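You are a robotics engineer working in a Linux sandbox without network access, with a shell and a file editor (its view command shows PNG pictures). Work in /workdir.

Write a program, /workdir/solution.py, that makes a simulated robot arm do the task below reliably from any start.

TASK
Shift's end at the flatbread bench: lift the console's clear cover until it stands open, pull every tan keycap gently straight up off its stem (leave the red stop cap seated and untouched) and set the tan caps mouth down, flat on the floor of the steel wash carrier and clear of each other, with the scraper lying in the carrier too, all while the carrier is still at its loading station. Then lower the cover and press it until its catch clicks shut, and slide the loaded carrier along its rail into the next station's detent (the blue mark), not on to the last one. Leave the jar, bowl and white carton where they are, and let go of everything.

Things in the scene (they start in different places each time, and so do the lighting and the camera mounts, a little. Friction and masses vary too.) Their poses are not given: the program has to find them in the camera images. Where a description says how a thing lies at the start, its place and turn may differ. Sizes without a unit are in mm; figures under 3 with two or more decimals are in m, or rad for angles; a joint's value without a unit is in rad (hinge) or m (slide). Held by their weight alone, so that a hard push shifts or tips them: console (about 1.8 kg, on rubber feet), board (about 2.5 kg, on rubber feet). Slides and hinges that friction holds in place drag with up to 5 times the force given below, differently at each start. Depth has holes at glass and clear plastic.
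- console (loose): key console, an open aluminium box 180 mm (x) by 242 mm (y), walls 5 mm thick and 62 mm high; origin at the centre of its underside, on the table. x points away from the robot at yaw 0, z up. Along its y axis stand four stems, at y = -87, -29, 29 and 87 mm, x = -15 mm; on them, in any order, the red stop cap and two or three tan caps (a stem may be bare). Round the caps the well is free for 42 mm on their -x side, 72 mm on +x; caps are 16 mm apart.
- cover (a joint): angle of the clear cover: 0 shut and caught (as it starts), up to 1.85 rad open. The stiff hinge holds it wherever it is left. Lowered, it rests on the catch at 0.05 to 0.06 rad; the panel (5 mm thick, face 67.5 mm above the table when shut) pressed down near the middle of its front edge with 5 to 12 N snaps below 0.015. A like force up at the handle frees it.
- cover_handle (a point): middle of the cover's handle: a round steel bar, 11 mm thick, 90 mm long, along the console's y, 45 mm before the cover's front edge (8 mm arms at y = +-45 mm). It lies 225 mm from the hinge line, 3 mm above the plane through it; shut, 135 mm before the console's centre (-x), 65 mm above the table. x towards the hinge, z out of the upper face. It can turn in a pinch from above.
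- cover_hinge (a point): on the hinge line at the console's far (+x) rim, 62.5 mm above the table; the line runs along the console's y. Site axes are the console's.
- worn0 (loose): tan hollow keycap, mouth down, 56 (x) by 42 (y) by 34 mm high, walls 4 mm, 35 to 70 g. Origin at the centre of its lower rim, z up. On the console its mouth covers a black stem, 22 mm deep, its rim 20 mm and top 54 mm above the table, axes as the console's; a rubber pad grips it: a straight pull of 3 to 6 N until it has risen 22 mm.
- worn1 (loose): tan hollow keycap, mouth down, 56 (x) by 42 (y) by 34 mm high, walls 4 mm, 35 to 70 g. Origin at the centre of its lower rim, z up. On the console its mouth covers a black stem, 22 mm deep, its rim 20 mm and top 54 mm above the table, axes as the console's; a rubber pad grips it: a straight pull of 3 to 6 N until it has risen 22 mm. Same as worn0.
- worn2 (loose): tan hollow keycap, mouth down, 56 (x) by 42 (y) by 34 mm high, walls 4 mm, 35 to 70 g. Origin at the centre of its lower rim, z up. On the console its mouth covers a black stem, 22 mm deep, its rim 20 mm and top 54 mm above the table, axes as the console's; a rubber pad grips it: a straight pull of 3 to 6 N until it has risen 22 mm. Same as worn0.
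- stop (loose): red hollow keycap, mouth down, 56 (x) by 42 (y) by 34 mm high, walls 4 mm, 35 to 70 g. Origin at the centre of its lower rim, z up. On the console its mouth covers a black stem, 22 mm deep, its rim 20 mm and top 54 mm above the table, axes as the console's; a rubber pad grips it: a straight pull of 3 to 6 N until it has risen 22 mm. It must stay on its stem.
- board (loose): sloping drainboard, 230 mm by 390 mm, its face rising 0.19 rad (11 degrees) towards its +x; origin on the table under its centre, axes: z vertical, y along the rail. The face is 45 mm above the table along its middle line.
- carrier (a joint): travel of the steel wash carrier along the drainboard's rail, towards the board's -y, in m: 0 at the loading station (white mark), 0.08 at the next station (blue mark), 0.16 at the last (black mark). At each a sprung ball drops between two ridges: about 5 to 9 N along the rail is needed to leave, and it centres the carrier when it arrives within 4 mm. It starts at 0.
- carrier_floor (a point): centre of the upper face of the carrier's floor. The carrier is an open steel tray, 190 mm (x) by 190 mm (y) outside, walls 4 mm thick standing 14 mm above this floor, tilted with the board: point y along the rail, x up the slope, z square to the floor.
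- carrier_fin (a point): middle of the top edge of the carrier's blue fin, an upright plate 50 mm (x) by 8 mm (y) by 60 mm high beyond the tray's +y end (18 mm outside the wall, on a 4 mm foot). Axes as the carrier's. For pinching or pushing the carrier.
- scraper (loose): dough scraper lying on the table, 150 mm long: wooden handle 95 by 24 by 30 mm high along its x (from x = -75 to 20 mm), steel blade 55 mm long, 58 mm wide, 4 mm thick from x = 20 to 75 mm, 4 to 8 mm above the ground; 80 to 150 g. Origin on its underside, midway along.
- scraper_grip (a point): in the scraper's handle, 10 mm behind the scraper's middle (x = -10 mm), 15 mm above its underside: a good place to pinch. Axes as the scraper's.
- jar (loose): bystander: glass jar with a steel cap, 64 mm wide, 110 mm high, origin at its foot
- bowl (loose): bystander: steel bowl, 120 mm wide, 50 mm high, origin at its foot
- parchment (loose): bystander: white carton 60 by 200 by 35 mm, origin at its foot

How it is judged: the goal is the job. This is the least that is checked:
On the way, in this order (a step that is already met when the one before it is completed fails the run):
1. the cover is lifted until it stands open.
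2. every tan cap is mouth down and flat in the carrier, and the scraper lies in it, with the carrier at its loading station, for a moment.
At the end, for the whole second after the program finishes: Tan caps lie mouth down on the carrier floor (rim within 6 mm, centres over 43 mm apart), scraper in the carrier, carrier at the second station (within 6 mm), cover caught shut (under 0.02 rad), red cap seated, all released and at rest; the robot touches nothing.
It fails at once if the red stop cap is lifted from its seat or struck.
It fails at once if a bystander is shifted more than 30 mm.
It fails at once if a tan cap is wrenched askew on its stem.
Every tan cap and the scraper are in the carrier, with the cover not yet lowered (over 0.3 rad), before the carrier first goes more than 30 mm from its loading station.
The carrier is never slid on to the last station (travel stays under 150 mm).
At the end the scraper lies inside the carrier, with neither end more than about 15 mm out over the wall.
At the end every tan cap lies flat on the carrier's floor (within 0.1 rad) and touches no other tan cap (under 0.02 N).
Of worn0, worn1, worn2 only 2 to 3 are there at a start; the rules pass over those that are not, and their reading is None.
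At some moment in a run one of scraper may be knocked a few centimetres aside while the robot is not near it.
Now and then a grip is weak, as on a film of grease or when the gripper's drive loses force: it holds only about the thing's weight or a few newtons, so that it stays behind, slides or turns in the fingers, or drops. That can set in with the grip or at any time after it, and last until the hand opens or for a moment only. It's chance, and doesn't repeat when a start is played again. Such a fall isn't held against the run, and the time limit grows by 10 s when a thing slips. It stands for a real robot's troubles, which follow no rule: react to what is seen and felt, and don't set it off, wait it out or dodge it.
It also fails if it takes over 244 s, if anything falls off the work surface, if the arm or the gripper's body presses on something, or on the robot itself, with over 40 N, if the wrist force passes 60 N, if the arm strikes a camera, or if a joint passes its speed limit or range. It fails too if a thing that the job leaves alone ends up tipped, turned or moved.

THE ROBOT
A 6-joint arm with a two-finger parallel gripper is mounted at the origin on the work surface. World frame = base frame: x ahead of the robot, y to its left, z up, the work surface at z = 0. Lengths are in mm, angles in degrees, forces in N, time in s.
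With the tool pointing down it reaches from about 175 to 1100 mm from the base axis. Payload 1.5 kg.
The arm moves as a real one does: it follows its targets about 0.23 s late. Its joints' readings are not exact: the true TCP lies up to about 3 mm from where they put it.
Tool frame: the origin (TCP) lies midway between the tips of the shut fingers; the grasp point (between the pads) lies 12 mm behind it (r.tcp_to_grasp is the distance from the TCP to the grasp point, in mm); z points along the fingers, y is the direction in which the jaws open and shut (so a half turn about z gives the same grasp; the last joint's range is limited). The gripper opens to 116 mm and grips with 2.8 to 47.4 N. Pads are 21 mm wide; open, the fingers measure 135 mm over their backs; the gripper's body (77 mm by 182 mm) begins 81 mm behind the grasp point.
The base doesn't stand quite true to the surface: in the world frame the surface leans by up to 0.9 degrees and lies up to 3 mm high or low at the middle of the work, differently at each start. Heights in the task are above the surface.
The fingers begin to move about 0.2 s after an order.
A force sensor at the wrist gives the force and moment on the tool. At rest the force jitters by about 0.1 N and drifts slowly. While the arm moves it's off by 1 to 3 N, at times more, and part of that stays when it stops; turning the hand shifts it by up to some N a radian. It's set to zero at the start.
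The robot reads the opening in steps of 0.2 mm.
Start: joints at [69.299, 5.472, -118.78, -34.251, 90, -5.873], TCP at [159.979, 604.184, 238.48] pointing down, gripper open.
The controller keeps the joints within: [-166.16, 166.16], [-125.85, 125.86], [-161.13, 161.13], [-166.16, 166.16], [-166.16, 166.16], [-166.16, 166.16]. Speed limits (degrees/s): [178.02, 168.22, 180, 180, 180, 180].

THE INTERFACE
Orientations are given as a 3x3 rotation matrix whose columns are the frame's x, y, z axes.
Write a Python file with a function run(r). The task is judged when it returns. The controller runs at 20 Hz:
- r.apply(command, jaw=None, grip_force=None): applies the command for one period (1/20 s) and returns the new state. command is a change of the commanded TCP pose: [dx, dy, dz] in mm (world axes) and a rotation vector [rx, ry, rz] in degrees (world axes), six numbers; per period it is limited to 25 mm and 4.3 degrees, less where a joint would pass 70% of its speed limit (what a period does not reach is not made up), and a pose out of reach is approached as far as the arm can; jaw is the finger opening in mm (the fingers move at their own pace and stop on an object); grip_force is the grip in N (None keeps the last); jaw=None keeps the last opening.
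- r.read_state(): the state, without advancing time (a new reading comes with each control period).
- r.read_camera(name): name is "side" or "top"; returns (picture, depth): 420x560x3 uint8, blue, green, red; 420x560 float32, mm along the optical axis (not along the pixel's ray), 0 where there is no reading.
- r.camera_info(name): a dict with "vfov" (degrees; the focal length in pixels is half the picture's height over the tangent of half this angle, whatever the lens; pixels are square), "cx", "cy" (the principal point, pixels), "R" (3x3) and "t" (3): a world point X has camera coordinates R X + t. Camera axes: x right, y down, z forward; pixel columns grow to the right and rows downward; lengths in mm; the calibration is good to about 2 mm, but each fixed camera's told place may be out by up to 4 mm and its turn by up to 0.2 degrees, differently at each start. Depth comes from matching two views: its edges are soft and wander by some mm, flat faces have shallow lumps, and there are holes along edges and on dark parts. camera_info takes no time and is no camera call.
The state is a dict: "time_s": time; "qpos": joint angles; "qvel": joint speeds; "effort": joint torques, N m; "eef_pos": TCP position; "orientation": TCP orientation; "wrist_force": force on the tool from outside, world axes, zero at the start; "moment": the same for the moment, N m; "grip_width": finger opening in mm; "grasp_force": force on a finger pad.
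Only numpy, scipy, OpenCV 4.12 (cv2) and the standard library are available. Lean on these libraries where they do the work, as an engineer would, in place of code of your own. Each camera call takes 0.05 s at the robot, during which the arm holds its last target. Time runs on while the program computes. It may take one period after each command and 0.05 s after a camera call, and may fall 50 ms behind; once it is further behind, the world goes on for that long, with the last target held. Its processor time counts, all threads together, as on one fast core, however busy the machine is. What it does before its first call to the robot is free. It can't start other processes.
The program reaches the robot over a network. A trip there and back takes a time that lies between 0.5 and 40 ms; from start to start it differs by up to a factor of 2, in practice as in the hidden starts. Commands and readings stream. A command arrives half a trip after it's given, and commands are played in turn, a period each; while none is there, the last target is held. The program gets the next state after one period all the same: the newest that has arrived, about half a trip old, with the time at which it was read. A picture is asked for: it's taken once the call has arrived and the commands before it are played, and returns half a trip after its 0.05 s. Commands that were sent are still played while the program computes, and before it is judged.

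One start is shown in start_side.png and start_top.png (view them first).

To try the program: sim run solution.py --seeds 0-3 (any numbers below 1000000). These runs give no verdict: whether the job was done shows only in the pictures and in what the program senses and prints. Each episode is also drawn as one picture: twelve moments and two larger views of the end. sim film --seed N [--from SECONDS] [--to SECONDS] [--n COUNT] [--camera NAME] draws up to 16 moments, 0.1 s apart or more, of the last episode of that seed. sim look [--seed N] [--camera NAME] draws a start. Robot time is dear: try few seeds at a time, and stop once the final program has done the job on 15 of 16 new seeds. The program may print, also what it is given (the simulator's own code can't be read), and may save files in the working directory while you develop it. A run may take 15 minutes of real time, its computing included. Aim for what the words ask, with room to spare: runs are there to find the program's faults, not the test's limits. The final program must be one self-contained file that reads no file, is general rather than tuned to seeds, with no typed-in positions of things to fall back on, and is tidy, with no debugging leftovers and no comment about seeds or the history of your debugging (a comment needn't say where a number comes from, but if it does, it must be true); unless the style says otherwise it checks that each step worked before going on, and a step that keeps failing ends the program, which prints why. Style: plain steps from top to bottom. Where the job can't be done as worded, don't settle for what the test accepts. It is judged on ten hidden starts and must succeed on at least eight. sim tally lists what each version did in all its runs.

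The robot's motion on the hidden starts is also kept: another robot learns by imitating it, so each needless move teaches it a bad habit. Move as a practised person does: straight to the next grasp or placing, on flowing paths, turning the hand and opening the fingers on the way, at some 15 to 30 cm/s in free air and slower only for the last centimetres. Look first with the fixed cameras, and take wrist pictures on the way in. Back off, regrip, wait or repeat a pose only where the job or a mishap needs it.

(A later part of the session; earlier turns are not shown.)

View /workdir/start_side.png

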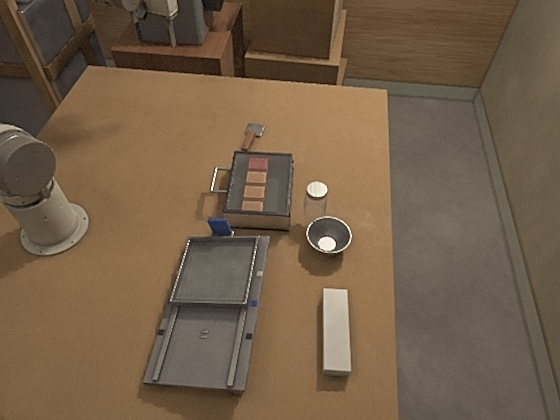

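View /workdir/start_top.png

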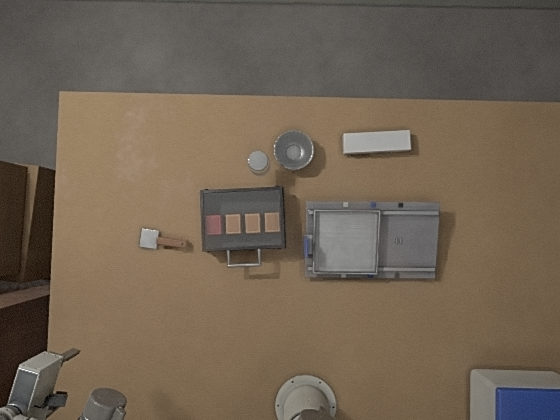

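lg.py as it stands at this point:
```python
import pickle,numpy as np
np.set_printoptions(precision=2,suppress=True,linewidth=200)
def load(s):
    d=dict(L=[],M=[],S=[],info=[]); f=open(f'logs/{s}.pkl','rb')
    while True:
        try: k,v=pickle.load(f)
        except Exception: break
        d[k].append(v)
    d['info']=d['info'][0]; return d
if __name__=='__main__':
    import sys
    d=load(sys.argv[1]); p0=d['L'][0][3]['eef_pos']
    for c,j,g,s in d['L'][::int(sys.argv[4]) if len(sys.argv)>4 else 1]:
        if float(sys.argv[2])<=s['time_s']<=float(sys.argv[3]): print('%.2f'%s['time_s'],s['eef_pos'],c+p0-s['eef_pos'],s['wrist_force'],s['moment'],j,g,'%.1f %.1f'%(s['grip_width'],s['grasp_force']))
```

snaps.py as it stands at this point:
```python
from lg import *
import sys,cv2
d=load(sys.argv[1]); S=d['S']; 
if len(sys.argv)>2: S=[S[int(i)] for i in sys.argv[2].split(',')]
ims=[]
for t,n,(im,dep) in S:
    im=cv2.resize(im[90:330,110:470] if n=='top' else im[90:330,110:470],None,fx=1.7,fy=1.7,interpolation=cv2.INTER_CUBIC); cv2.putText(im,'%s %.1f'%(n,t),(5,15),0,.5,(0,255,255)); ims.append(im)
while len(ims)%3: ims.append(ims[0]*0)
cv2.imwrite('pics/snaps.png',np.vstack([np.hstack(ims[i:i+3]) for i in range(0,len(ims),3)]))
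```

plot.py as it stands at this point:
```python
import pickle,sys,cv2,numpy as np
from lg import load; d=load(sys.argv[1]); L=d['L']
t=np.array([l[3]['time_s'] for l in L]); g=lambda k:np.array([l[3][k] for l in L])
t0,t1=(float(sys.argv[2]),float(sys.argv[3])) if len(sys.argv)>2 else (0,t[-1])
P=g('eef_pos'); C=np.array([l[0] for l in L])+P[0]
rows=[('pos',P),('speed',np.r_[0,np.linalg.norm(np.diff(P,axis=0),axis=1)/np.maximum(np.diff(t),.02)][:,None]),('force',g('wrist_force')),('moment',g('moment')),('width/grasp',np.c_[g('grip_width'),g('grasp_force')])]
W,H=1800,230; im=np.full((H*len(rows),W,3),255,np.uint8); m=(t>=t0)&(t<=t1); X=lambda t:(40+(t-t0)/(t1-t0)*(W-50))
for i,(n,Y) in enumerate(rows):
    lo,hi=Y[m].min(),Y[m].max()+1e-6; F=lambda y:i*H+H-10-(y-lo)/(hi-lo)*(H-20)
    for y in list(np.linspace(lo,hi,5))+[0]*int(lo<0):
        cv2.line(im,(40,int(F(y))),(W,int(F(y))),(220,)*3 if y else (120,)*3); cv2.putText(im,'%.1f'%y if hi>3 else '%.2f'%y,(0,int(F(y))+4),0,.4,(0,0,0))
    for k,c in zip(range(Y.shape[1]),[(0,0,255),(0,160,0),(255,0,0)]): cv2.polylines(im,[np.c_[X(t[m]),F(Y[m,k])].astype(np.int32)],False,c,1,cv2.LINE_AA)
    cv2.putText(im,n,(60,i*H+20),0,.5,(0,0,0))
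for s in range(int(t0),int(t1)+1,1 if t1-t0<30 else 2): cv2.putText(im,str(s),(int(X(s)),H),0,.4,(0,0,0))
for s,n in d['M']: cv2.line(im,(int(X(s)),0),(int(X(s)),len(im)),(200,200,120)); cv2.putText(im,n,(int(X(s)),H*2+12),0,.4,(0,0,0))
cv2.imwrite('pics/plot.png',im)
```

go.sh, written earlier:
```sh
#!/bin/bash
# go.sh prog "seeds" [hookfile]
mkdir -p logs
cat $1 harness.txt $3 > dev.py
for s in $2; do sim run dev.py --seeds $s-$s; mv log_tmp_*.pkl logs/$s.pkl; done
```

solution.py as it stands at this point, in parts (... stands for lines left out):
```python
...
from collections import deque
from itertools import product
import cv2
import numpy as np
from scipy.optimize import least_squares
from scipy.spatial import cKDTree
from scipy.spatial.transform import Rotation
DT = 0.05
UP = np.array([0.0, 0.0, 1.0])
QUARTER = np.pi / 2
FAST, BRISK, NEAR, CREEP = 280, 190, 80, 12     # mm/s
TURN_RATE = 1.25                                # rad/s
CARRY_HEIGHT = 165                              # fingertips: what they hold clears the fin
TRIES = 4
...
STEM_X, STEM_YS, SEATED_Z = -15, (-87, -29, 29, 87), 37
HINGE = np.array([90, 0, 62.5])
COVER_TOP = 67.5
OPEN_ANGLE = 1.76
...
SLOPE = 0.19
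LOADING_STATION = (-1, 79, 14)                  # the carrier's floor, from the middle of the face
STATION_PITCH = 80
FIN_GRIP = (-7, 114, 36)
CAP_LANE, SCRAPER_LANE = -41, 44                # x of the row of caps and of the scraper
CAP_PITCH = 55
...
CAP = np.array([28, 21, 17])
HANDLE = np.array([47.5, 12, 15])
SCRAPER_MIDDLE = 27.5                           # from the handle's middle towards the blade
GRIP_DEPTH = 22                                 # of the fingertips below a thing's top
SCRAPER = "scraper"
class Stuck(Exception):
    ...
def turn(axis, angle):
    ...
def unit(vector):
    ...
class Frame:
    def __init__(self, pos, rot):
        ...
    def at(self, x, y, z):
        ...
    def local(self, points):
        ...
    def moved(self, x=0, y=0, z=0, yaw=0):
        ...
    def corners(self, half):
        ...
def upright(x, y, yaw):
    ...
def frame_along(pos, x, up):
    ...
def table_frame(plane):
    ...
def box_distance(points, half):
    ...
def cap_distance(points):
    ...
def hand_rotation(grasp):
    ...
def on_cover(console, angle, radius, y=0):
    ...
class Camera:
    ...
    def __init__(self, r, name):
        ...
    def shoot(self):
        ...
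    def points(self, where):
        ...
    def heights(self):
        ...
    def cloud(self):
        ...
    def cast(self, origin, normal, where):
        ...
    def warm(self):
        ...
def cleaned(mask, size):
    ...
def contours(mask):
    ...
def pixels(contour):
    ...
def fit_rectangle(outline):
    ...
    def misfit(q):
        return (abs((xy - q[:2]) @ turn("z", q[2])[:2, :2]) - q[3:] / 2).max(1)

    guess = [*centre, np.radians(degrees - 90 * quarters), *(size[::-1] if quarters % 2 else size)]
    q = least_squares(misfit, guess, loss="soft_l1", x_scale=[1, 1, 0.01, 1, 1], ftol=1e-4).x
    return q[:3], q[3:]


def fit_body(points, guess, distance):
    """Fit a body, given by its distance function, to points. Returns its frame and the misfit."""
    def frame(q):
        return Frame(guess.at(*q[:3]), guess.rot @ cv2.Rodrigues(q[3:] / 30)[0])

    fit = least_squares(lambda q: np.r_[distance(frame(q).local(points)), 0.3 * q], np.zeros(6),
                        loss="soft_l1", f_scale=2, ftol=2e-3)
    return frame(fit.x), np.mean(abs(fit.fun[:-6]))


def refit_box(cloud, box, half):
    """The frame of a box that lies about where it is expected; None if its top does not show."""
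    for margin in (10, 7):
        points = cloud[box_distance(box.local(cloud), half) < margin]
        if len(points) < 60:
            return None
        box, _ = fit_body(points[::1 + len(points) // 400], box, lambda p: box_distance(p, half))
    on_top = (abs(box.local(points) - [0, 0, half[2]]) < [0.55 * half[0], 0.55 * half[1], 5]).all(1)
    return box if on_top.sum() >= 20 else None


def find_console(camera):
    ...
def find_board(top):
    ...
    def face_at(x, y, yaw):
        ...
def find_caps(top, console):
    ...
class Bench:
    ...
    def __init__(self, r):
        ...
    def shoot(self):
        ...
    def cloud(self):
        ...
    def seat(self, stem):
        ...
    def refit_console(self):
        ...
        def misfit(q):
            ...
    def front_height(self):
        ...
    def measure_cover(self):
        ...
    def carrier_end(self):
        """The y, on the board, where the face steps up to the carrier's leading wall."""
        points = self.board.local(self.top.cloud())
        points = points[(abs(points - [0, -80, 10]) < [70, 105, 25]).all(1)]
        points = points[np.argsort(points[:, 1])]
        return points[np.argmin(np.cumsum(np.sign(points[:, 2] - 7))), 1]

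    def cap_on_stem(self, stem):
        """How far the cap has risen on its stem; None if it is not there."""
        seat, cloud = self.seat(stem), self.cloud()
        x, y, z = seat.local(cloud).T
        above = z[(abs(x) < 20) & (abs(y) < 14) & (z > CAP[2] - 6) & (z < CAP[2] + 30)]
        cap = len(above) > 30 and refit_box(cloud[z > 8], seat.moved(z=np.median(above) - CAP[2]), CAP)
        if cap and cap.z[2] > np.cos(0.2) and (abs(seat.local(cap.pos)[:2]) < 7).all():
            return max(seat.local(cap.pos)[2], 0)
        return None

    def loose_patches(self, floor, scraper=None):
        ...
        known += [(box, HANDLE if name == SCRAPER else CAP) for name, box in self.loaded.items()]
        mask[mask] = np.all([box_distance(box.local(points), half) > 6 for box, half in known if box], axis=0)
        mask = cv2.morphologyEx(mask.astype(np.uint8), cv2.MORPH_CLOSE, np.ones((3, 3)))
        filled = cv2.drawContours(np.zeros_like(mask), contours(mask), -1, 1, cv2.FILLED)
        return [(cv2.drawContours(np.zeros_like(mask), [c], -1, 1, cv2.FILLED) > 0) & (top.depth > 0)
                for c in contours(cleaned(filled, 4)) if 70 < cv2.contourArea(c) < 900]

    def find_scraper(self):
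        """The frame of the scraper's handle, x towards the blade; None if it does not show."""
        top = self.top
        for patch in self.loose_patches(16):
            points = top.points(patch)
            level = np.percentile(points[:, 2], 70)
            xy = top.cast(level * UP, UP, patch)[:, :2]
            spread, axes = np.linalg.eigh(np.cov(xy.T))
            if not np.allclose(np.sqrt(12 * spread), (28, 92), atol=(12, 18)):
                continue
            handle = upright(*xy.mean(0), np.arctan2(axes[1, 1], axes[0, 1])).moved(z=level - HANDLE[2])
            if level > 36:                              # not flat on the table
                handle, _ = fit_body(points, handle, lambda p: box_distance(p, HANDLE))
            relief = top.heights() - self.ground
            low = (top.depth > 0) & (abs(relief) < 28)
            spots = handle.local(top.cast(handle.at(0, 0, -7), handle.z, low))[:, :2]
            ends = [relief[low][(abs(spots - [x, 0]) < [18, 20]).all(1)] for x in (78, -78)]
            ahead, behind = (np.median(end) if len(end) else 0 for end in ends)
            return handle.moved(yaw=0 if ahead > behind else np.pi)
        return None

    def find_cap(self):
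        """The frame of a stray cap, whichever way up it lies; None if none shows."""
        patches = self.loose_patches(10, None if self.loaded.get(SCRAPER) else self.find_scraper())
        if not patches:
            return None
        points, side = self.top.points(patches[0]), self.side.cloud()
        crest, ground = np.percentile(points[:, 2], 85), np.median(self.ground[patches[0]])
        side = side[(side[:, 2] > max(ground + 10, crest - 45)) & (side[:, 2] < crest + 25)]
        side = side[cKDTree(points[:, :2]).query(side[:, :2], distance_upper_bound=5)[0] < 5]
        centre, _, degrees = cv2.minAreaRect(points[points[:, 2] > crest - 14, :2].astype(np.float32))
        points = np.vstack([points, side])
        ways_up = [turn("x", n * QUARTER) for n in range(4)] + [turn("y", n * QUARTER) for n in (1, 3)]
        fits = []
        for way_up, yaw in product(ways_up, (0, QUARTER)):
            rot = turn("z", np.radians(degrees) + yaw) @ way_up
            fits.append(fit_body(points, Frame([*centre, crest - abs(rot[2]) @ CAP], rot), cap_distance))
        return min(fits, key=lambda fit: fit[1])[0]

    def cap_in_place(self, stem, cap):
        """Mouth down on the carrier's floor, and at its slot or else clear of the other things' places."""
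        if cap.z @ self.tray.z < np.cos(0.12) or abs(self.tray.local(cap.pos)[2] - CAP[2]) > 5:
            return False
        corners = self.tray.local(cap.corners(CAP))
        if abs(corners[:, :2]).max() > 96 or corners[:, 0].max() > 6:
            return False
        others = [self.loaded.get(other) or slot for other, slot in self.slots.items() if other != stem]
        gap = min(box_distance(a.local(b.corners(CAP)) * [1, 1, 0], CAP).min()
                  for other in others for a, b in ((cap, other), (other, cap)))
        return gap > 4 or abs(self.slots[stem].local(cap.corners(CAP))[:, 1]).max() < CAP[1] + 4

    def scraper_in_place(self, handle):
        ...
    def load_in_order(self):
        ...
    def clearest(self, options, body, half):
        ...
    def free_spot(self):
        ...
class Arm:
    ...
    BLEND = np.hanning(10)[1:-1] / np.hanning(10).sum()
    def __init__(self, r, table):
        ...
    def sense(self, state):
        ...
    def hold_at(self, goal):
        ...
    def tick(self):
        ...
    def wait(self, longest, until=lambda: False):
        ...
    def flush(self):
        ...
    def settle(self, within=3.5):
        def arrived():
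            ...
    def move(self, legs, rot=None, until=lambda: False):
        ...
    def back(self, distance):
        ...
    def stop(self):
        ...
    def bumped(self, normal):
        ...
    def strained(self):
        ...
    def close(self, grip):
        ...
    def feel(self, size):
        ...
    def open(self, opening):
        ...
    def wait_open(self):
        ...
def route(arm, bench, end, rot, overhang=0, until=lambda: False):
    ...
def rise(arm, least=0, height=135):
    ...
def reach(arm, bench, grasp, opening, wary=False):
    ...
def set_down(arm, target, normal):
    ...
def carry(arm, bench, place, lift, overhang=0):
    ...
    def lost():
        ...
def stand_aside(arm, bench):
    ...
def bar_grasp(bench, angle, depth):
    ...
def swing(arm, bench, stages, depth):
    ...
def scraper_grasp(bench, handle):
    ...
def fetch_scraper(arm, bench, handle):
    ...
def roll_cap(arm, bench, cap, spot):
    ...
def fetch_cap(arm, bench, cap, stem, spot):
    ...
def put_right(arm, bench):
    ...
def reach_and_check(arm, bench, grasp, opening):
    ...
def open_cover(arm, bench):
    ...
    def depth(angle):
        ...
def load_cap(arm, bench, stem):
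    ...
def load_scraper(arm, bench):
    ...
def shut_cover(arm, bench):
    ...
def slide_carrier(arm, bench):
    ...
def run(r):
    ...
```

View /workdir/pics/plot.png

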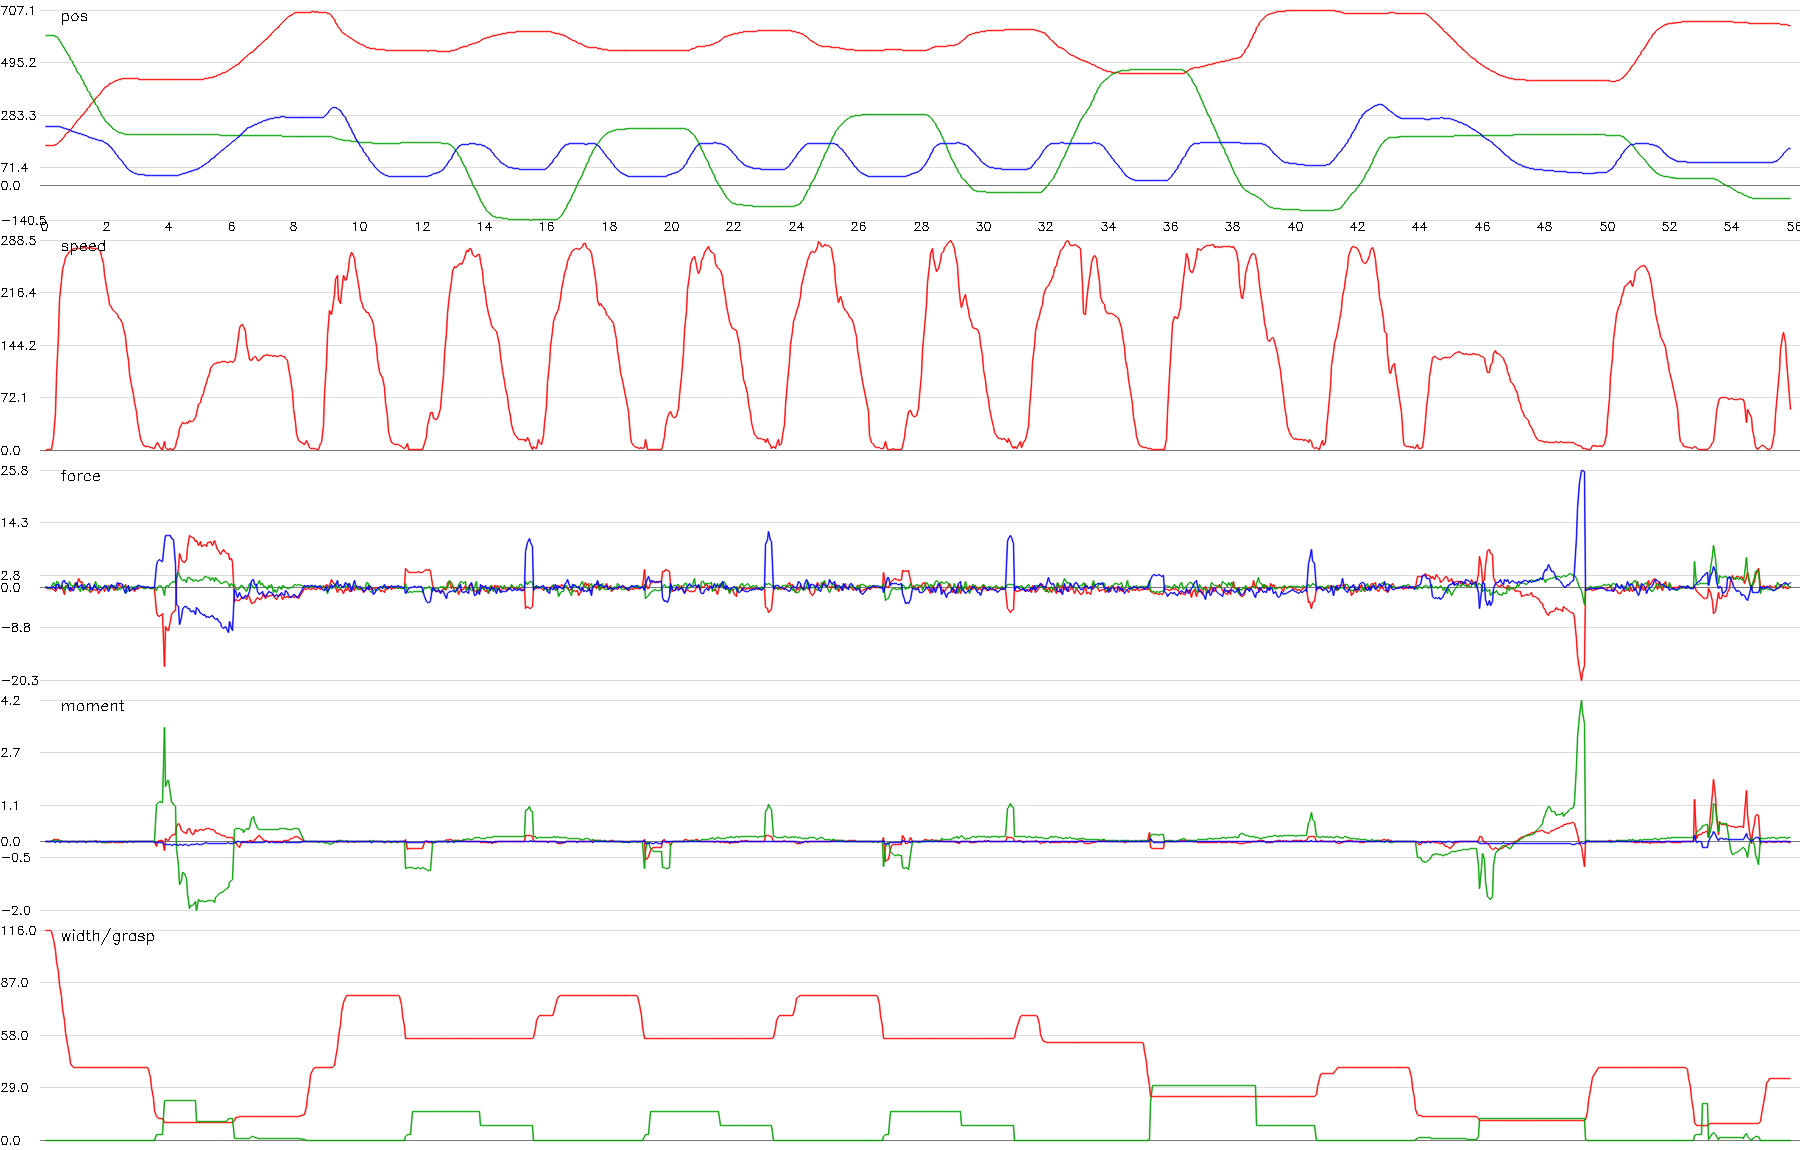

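```bash
cd /workdir; cat > replay.py <<'E'
from lg import *
import sys
exec(open('solution.py').read())
class Fake:
    def __init__(s,d): s.d=d; s.t=0
    def camera_info(s,n): return s.d['info'][n]
    def read_camera(s,n):
        c=[x for x in s.d['S'] if x[1]==n]; return min(c,key=lambda x:abs(x[0]-s.t))[2]
def bench(sd):
    r=Fake(load(sd)); b=Bench(r); return r,b
def _d(b,f): return None if not f else '%s tilt%.2f yaw%.0f'%(np.round(b.tray.local(f.pos)).astype(int),np.arccos(min(1,f.z@b.tray.z)),np.degrees(np.arctan2(f.x@b.tray.y,f.x@b.tray.x)))
E
cat > o2.py <<'E'
from replay import *
for sd in map(int,sys.argv[1:]):
    r,b=bench(sd)
    for t in [x[0] for x in r.d['S'] if x[1]=='side'][2:]:
        r.t=t; b.shoot(); c=b.cloud(); c=c[(abs(b.tray.local(c) - [0, 0, 40]) < [110, 110, 22]).all(1)]
        print(sd,'%.1f'%t,[_d(b,refit_box(c,s,CAP)) for s in b.slots.values()])
E
python3 o2.py 6 7; python3 -c "
from lg import *
print([(i,round(x[0],1),x[1]) for i,x in enumerate(load(7)['S'])])"; python3 snaps.py 7 12,14,16,13,15,17
```

View /workdir/pics/snaps.png

```text
[(0, 0, 'top'), (1, 0, 'side'), (2, 7.8, 'top'), (3, 7.8, 'side'), (4, 19.0, 'top'), (5, 19.0, 'side'), (6, 27.5, 'top'), (7, 27.5, 'side'), (8, 32.8, 'top'), (9, 35.3, 'top'), (10, 46.1, 'top'), (11, 46.1, 'side'), (12, 52.5, 'top'), (13, 52.5, 'side'), (14, 55.5, 'top'), (15, 55.5, 'side'), (16, 57.7, 'top'), (17, 57.7, 'side'), (18, 71.9, 'top')]
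Traceback (most recent call last):
  File "/workdir/o2.py", line 6, in <module>
    print(sd,'%.1f'%t,[_d(b,refit_box(c,s,CAP)) for s in b.slots.values()])
                       ^^
NameError: name '_d' is not defined. Did you mean: 'sd'?
```

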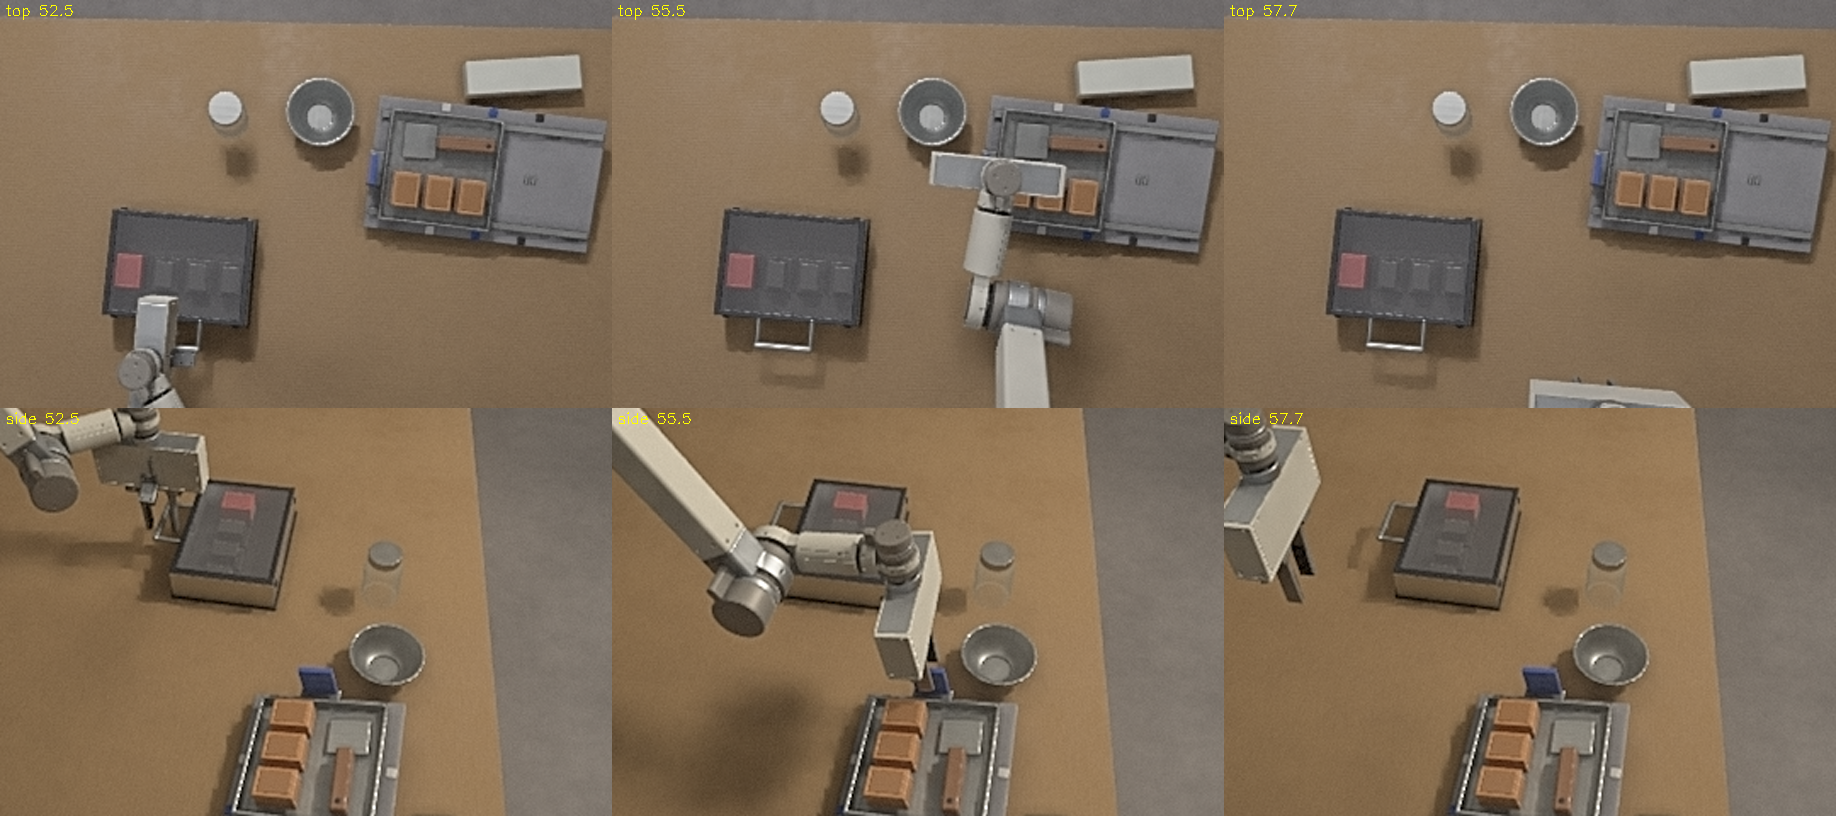

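```bash
cd /workdir; sed -i 's/_d(/dd(/g' replay.py o2.py; python3 o2.py 6 7
```

```text
6 18.7 ['[-39 -56  18] tilt0.01 yaw-1', None, None]
6 26.4 ['[-39 -56  18] tilt0.02 yaw-2', '[-40  -1  18] tilt0.08 yaw3', None]
6 43.5 ['[-39 -56  18] tilt0.05 yaw-1', '[-40  -1  18] tilt0.04 yaw2', '[-40  54  18] tilt0.05 yaw1']
6 49.8 ['[-39 -56  17] tilt0.04 yaw-1', '[-39   0  18] tilt0.08 yaw1', '[-38  54  18] tilt0.03 yaw4']
6 52.3 ['[-38 -56  17] tilt0.02 yaw-2', '[-39   0  19] tilt0.03 yaw3', '[-41  54  19] tilt0.04 yaw4']
7 19.0 ['[-40 -55  17] tilt0.04 yaw3', None, None]
7 27.5 ['[-40 -55  17] tilt0.05 yaw-2', '[-38   1  17] tilt0.02 yaw2', None]
7 46.1 ['[-40 -54  17] tilt0.06 yaw3', '[-38   1  18] tilt0.02 yaw2', '[-40  55  17] tilt0.10 yaw-0']
7 52.5 ['[-40 -55  17] tilt0.04 yaw0', '[-37   0  17] tilt0.05 yaw3', '[-40  55  17] tilt0.10 yaw-0']
7 55.5 ['[-39 -56  17] tilt0.09 yaw2', '[-38   0  18] tilt0.03 yaw0', '[-39  55  17] tilt0.12 yaw1']
7 57.7 ['[-39 -54  17] tilt0.07 yaw1', '[-38   1  18] tilt0.02 yaw2', '[-39  55  17] tilt0.17 yaw-3']
```

```bash
cd /workdir; python3 - <<'E'
s=open('solution.py').read()
def rep(a,b):
    global s
    assert s.count(a)==1,(s.count(a),a); s=s.replace(a,b)
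rep('''def fit_body(points, guess, distance):
    """Fit a body, given by its distance function, to points. Returns its frame and the misfit."""
    def frame(q):
        return Frame(guess.at(*q[:3]), guess.rot @ cv2.Rodrigues(q[3:] / 30)[0])
''','''def fit_body(points, guess, distance, axes=(1, 1, 1)):
    """Fit a body, given by its distance function, to points, turning it only about the given
    ones of its axes. Returns its frame and the misfit."""
    def frame(q):
        return Frame(guess.at(*q[:3]), guess.rot @ cv2.Rodrigues(q[3:] * axes / 30)[0])
''')
rep('''"""The frame of a box that lies about where it is expected; None if its top does not show."""''','''"""The frame of a box that lies flat about where it is expected; None if its top does not show."""''')
rep("box, lambda p: box_distance(p, half))","box, lambda p: box_distance(p, half), (0, 0, 1))")
rep("if cap and cap.z[2] > np.cos(0.2) and (abs","if cap and (abs")
rep("handle, lambda p: box_distance(p, HANDLE))\n","handle, lambda p: box_distance(p, HANDLE), (0, 1, 1))\n                handle = self.levelled(handle, 0.25 * (abs(handle.x @ self.tray.z) < 0.1))\n")
rep("return min(fits, key=lambda fit: fit[1])[0]","return self.levelled(min(fits, key=lambda fit: fit[1])[0], 0.2)")
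rep('''    def find_scraper(self):''','''    def levelled(self, box, within):
        """The box laid flat on the table or the board under it, if it leans by less than within."""
        normal = self.board.z if (abs(self.board.local(box.pos)[:2]) < [115, 195]).all() else UP
        axis = max(np.vstack([box.rot.T, -box.rot.T]), key=lambda axis: axis @ normal)
        lean = Rotation.align_vectors([normal], [axis])[0]
        return Frame(box.pos, lean.as_matrix() @ box.rot) if lean.magnitude() < within else box

    def find_scraper(self):''')
rep("abs(self.tray.local(cap.pos)[2] - CAP[2]) > 5:","abs(self.tray.local(cap.pos)[2] - CAP[2]) > 4:")
rep("np.cos(0.12) or","np.cos(0.1) or")
rep('''        points = self.board.local(self.top.cloud())
        points = points[(abs(points - [0, -80, 10]) < [70, 105, 25]).all(1)]
        points = points[np.argsort(points[:, 1])]
        return points[np.argmin(np.cumsum(np.sign(points[:, 2] - 7))), 1]
''','''        seen = self.top.heights() > 12
        points = self.board.local(self.top.points(seen))
        strip = (abs(points - [0, -80, 10]) < [70, 105, 25]).all(1)
        y = self.board.local(self.top.cast(self.board.at(0, 0, 28), self.board.z, seen))[strip, 1]
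        order = np.argsort(y)
        return y[order][np.argmin(np.cumsum(np.sign(points[strip, 2][order] - 8)))]
''')
open('solution.py','w').write(s)
E
cat >> o2.py <<'E'
    r.t=999; b.shoot(); print('travel',b.loading_end-b.carrier_end(), b.loading_end)
E
python3 o2.py 5 6 7
cat > mkhook.py <<'E'
import sys
# events: kind:nth:delay  -> open the jaw 'delay' s after the n-th firm grip of that kind began
ev=[tuple(a.split(':')) for a in sys.argv[1:]]
print(open('spy.txt').read())
print('''
_EV=%r; _st=dict(n={},held=None,t0=0,until=-1)
def _hook(w,c,jaw,grip):
    st=getattr(w,'st',None)
    if st is None: return c,jaw,grip
    wd=st['grip_width']; kind=None
    if st['grasp_force']>6 and jaw==0: kind='cap' if wd>38 else 'scr' if wd>18 else 'bar' if wd>8.7 else None
    if kind and not _st['held']:
        _st['n'][kind]=_st['n'].get(kind,0)+1; _st['t0']=w.t; _st['held']=kind
    if jaw: _st['held']=None
    for e in list(_EV):
        if _st['held']==e[0] and _st['n'][e[0]]==int(e[1]) and w.t-_st['t0']>float(e[2]):
            _EV.remove(e); _st['until']=w.t+(float(e[3]) if len(e)>3 else .35); _st['w']=wd+4; print('%%.1f INJECT'%%w.t,e,np.round(st['eef_pos']))
    if w.t<_st['until'] and not jaw: return c,_st['w'],grip
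    return c,jaw,grip
'''%ev)
E
python3 mkhook.py cap:1:1.7 scr:1:2.3 > h.txt; ./go.sh solution.py 8 h.txt
```

```text
5 18.9 [None, None, None]
5 26.7 ['[-41 -57  18] tilt0.00 yaw1', None, None]
5 34.8 ['[-40 -58  18] tilt0.00 yaw2', '[-40  -3  19] tilt0.00 yaw3', None]
5 42.8 ['[-40 -57  18] tilt0.00 yaw3', '[-40  -3  18] tilt0.00 yaw2', '[-40  54  18] tilt0.00 yaw5']
5 49.5 ['[-39 -57  18] tilt0.00 yaw-0', '[-39  -2  19] tilt0.00 yaw2', '[-40  54  19] tilt0.00 yaw1']
5 56.8 ['[-43 -59  18] tilt0.00 yaw3', '[-42 -20  20] tilt0.00 yaw7', None]
travel 82.92734856461055 -15.694161002157195
6 18.7 ['[-39 -56  18] tilt0.00 yaw-1', None, None]
6 26.4 ['[-39 -55  18] tilt0.00 yaw-2', '[-40  -1  18] tilt0.00 yaw2', None]
6 43.5 ['[-39 -56  18] tilt0.00 yaw-0', '[-40  -1  18] tilt0.00 yaw1', '[-40  54  18] tilt0.00 yaw2']
6 49.8 ['[-40 -56  18] tilt0.00 yaw-2', '[-39  -1  18] tilt0.00 yaw2', '[-39  54  18] tilt0.00 yaw4']
6 52.3 ['[-38 -56  17] tilt0.00 yaw-2', '[-39   0  19] tilt0.00 yaw2', '[-41  54  19] tilt0.00 yaw1']
travel 83.95116979682128 -16.112370862843594
7 19.0 ['[-41 -55  18] tilt0.00 yaw3', None, None]
7 27.5 ['[-40 -55  17] tilt0.00 yaw-1', '[-38   1  17] tilt0.00 yaw2', None]
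7 46.1 ['[-40 -54  17] tilt0.00 yaw3', '[-38   1  18] tilt0.00 yaw2', '[-40  56  18] tilt0.00 yaw-0']
7 52.5 ['[-40 -55  17] tilt0.00 yaw0', '[-37   0  17] tilt0.00 yaw3', '[-40  55  17] tilt0.00 yaw-1']
7 55.5 ['[-40 -55  17] tilt0.00 yaw2', '[-38   0  18] tilt0.00 yaw1', '[-40  55  17] tilt0.00 yaw1']
7 57.7 ['[-39 -54  17] tilt0.00 yaw2', '[-38   1  18] tilt0.00 yaw2', '[-39  55  17] tilt0.00 yaw-0']
travel 82.71009364408344 -17.002992933717067
seed 8: ran (91.06 s, 0.42 s of it while the program computed)
  peaks (forces smoothed over 0.04 s; joint_speed as a share of its limit): {'wrist_N': 33.31, 'joint_speed': 0.42}
  printed:
    8.3 measure_cover 1.754
    13.7 INJECT ('cap', '1', '1.7') [531.  60. 165.]
    A cap slipped: looking for it.
    15.0 cap_on_stem None
    17.2 cap_on_stem None
    17.4 load_in_order [None]
    17.4 find_scraper (array([-64., 214.,  15.]), array([0.35, 0.94, 0.  ]))
    17.4 find_cap (array([460., -87.,  30.]), array([-0.1 ,  0.34,  0.93]), array([-0.13,  0.93, -0.35]))
    17.4 clearest (np.int64(66), False)
    28.0 set_down (np.False_, array([1. , 1. , 9.6]))
    30.1 load_in_order [None]
    30.1 find_scraper (array([-36., 253.,  15.]), array([0.39, 0.92, 0.  ]))
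    30.1 find_cap (array([346., 490.,  18.]), array([-0., -0.,  1.]), array([-0.79,  0.61,  0.  ]))
    30.1 clearest (np.int64(64), np.False_)
    50.6 find_scraper (array([-36., 252.,  15.]), array([0.37, 0.93, 0.  ]))
    52.9 find_scraper (array([-34., 251.,  15.]), array([0.39, 0.92, 0.  ]))
    57.7 INJECT ('scr', '1', '2.3') [517. 150. 170.]
    The scraper is not where it should be: looking for it.
    60.4 find_scraper (array([ -39., -203.,   33.]), array([0.08, 0.89, 0.45]))
    60.4 load_in_order ['[-38 -58  17] tilt0.00 yaw-1', '[-41  54  18] tilt0.00 yaw-1', None]
    60.4 find_scraper (array([ -39., -203.,   33.]), array([0.08, 0.89, 0.45]))
    78.8 measure_cover 0.0
    81.5 load_in_order ['[-39 -58  17] tilt0.00 yaw-1', '[-39  54  18] tilt0.00 yaw2', '[ 46 -28  14] tilt0.00 yaw91']
    82.9 feel (False, 13.266)
    84.1 carrier_end 1.7
    The carrier stopped after 2 mm: taking the fin again.
    89.7 carrier_end 81.0
    Done.
seed 8 drawn, picture: /workdir/pics/film_32_8.png
1 run
```

```bash
cd /workdir; python3 -c "
from lg import *
print([(i,round(x[0],1),x[1]) for i,x in enumerate(load(8)['S'])])"; python3 snaps.py 8 6,8,14,7,9,15; python3 lg.py 8 81.5 83.3; python3 plot.py 8
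```

View /workdir/pics/snaps.png

View /workdir/pics/film_32_8.png

```text
[(0, 0, 'top'), (1, 0, 'side'), (2, 8.3, 'top'), (3, 8.3, 'side'), (4, 15.0, 'top'), (5, 15.0, 'side'), (6, 17.2, 'top'), (7, 17.2, 'side'), (8, 17.4, 'top'), (9, 17.4, 'side'), (10, 30.1, 'top'), (11, 30.1, 'side'), (12, 45.0, 'top'), (13, 45.0, 'side'), (14, 50.6, 'top'), (15, 52.9, 'top'), (16, 60.4, 'top'), (17, 60.4, 'side'), (18, 72.4, 'top'), (19, 72.4, 'side'), (20, 78.8, 'top'), (21, 78.8, 'side'), (22, 81.5, 'top'), (23, 81.5, 'side'), (24, 84.1, 'top'), (25, 89.7, 'top')]
81.67 [ 563.07 -115.49   96.52] [ 0.86 -2.47 -3.61] [-0.14  0.39  0.27] [-0.01  0.12 -0.01] 40 12 40.0 0.0
81.72 [ 563.4  -116.12   95.71] [ 0.52 -1.84 -2.8 ] [ 0.23  0.06 -0.3 ] [-0.01  0.11 -0.01] 40 12 40.0 0.0
81.77 [ 563.64 -116.55   95.23] [ 0.28 -1.41 -2.32] [ 0.18  0.24 -0.39] [-0.01  0.11 -0.01] 0 3 40.0 0.0
81.82 [ 563.88 -116.89   95.03] [ 0.05 -1.07 -2.12] [ 0.21  0.34 -0.44] [-0.01  0.12  0.  ] 0 3 40.0 0.0
81.87 [ 563.96 -117.12   94.8 ] [-0.04 -0.84 -1.89] [-0.11 -0.04 -0.13] [-0.01  0.12 -0.  ] 0 3 40.0 0.0
81.92 [ 564.08 -117.26   94.67] [-0.16 -0.7  -1.76] [-0.34  0.22 -0.36] [-0.01  0.12 -0.  ] 0 3 40.0 0.0
81.97 [ 564.11 -117.4    94.51] [-0.18 -0.56 -1.6 ] [-0.18  0.29 -0.21] [-0.01  0.12 -0.  ] 0 3 39.6 0.0
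82.02 [ 564.16 -117.46   94.39] [-0.23 -0.5  -1.48] [-0.32  0.49 -0.01] [-0.01  0.12  0.  ] 0 3 35.6 0.0
82.07 [ 564.12 -117.5    94.2 ] [-0.19 -0.47 -1.29] [-0.19  0.06  0.01] [-0.01  0.12  0.  ] 0 3 29.9 0.0
82.12 [ 564.12 -117.51   94.1 ] [-0.19 -0.45 -1.19] [-0.36  0.53 -0.35] [-0.01  0.12 -0.  ] 0 3 23.7 0.0
82.17 [ 564.11 -117.5    93.99] [-0.19 -0.46 -1.08] [-0.59 -0.1  -0.13] [0.03 0.14 0.  ] 0 3 17.3 0.4
82.22 [ 564.17 -117.17   93.94] [-0.25 -0.79 -1.03] [-1.98  7.18  3.73] [1.36 0.45 0.21] 0 3 13.7 3.1
82.27 [ 564.16 -117.16   93.93] [-0.23 -0.8  -1.03] [-2.24  6.89  3.58] [1.31 0.47 0.2 ] 0 3 13.5 3.0
82.32 [ 564.21 -117.2    93.96] [-0.28 -0.77 -1.06] [-2.43  6.41  3.72] [1.29 0.48 0.19] 0 3 13.3 3.0
82.37 [ 564.17 -117.17   93.93] [-0.24 -0.79 -1.02] [-2.25  6.63  3.43] [1.29 0.48 0.2 ] 0 3 13.3 3.0
82.42 [ 564.18 -117.19   93.93] [-0.1   2.64 -1.03] [-2.27  6.41  3.2 ] [1.29 0.48 0.2 ] 0 3 13.3 3.0
82.47 [ 564.15 -117.18   93.92] [-0.08  2.63 -1.03] [-2.23  6.52  3.53] [1.29 0.47 0.19] 0 3 13.3 3.0
82.52 [ 564.16 -117.18   93.93] [-0.09  2.62 -1.03] [-2.43  6.62  3.46] [1.29 0.5  0.2 ] 0 3 13.3 3.0
82.57 [ 564.14 -117.18   93.91] [-0.07  2.62 -1.01] [-2.74  6.47  3.71] [1.29 0.54 0.2 ] 0 3 13.3 3.0
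82.62 [ 564.16 -117.2    93.93] [-0.09  2.64 -1.03] [-2.79  6.1   3.75] [1.3  0.58 0.21] 0 3 13.3 3.0
82.67 [ 564.17 -117.2    93.94] [-0.1   2.64 -1.04] [-2.91  6.68  4.12] [1.3  0.61 0.2 ] 0 3 13.3 3.0
82.72 [ 564.16 -117.22   93.93] [-0.08  2.66 -1.03] [-3.24  6.6   4.17] [1.31 0.63 0.2 ] 0 3 13.3 3.0
82.77 [ 564.14 -117.2    93.92] [-0.07  2.64 -1.02] [-3.28  6.42  4.29] [1.31 0.65 0.21] 0 3 13.3 3.0
82.82 [ 564.15 -117.19   93.92] [-0.08  2.63 -1.02] [-3.21  6.57  4.28] [1.31 0.66 0.21] 0 3 13.3 3.0
82.87 [ 564.19 -117.19   93.96] [-0.12  2.63 -1.06] [-3.15  6.44  4.12] [1.3  0.67 0.22] 0 3 13.3 3.0
82.92 [ 564.15 -117.19   93.91] [-0.07  2.63 -1.01] [-3.06  6.5   4.34] [1.3  0.67 0.21] 34 3 13.3 3.0
82.97 [ 564.16 -117.19   93.92] [-0.08  2.63 -1.02] [-3.25  6.75  4.52] [1.31 0.67 0.21] 34 3 13.3 3.0
83.02 [ 564.15 -117.21   93.92] [-0.07  2.65 -1.02] [-3.4   6.26  4.37] [1.3  0.68 0.21] 34 3 13.3 3.0
83.07 [ 564.17 -117.18   93.95] [-0.1   2.62 -1.05] [-3.19  6.23  4.28] [1.3  0.68 0.21] 34 3 13.3 3.0
83.12 [ 564.16 -117.37   93.95] [-0.08  2.81 -1.05] [-1.22  1.99  1.28] [0.41 0.39 0.05] 34 3 13.9 1.0
83.17 [ 564.21 -117.88   94.14] [-0.14  3.32 -1.24] [0.16 0.54 0.03] [-0.    0.11 -0.  ] 34 3 17.7 0.0
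83.22 [ 564.3  -117.91   94.23] [-0.23  3.35 -1.33] [-0.06  0.26  0.06] [-0.    0.12 -0.01] 34 3 23.3 0.0
83.27 [ 564.31 -117.77   94.22] [-0.23  3.21 -1.32] [0.05 0.31 0.19] [-0.02  0.12 -0.01] 34 3 29.3 0.0
```

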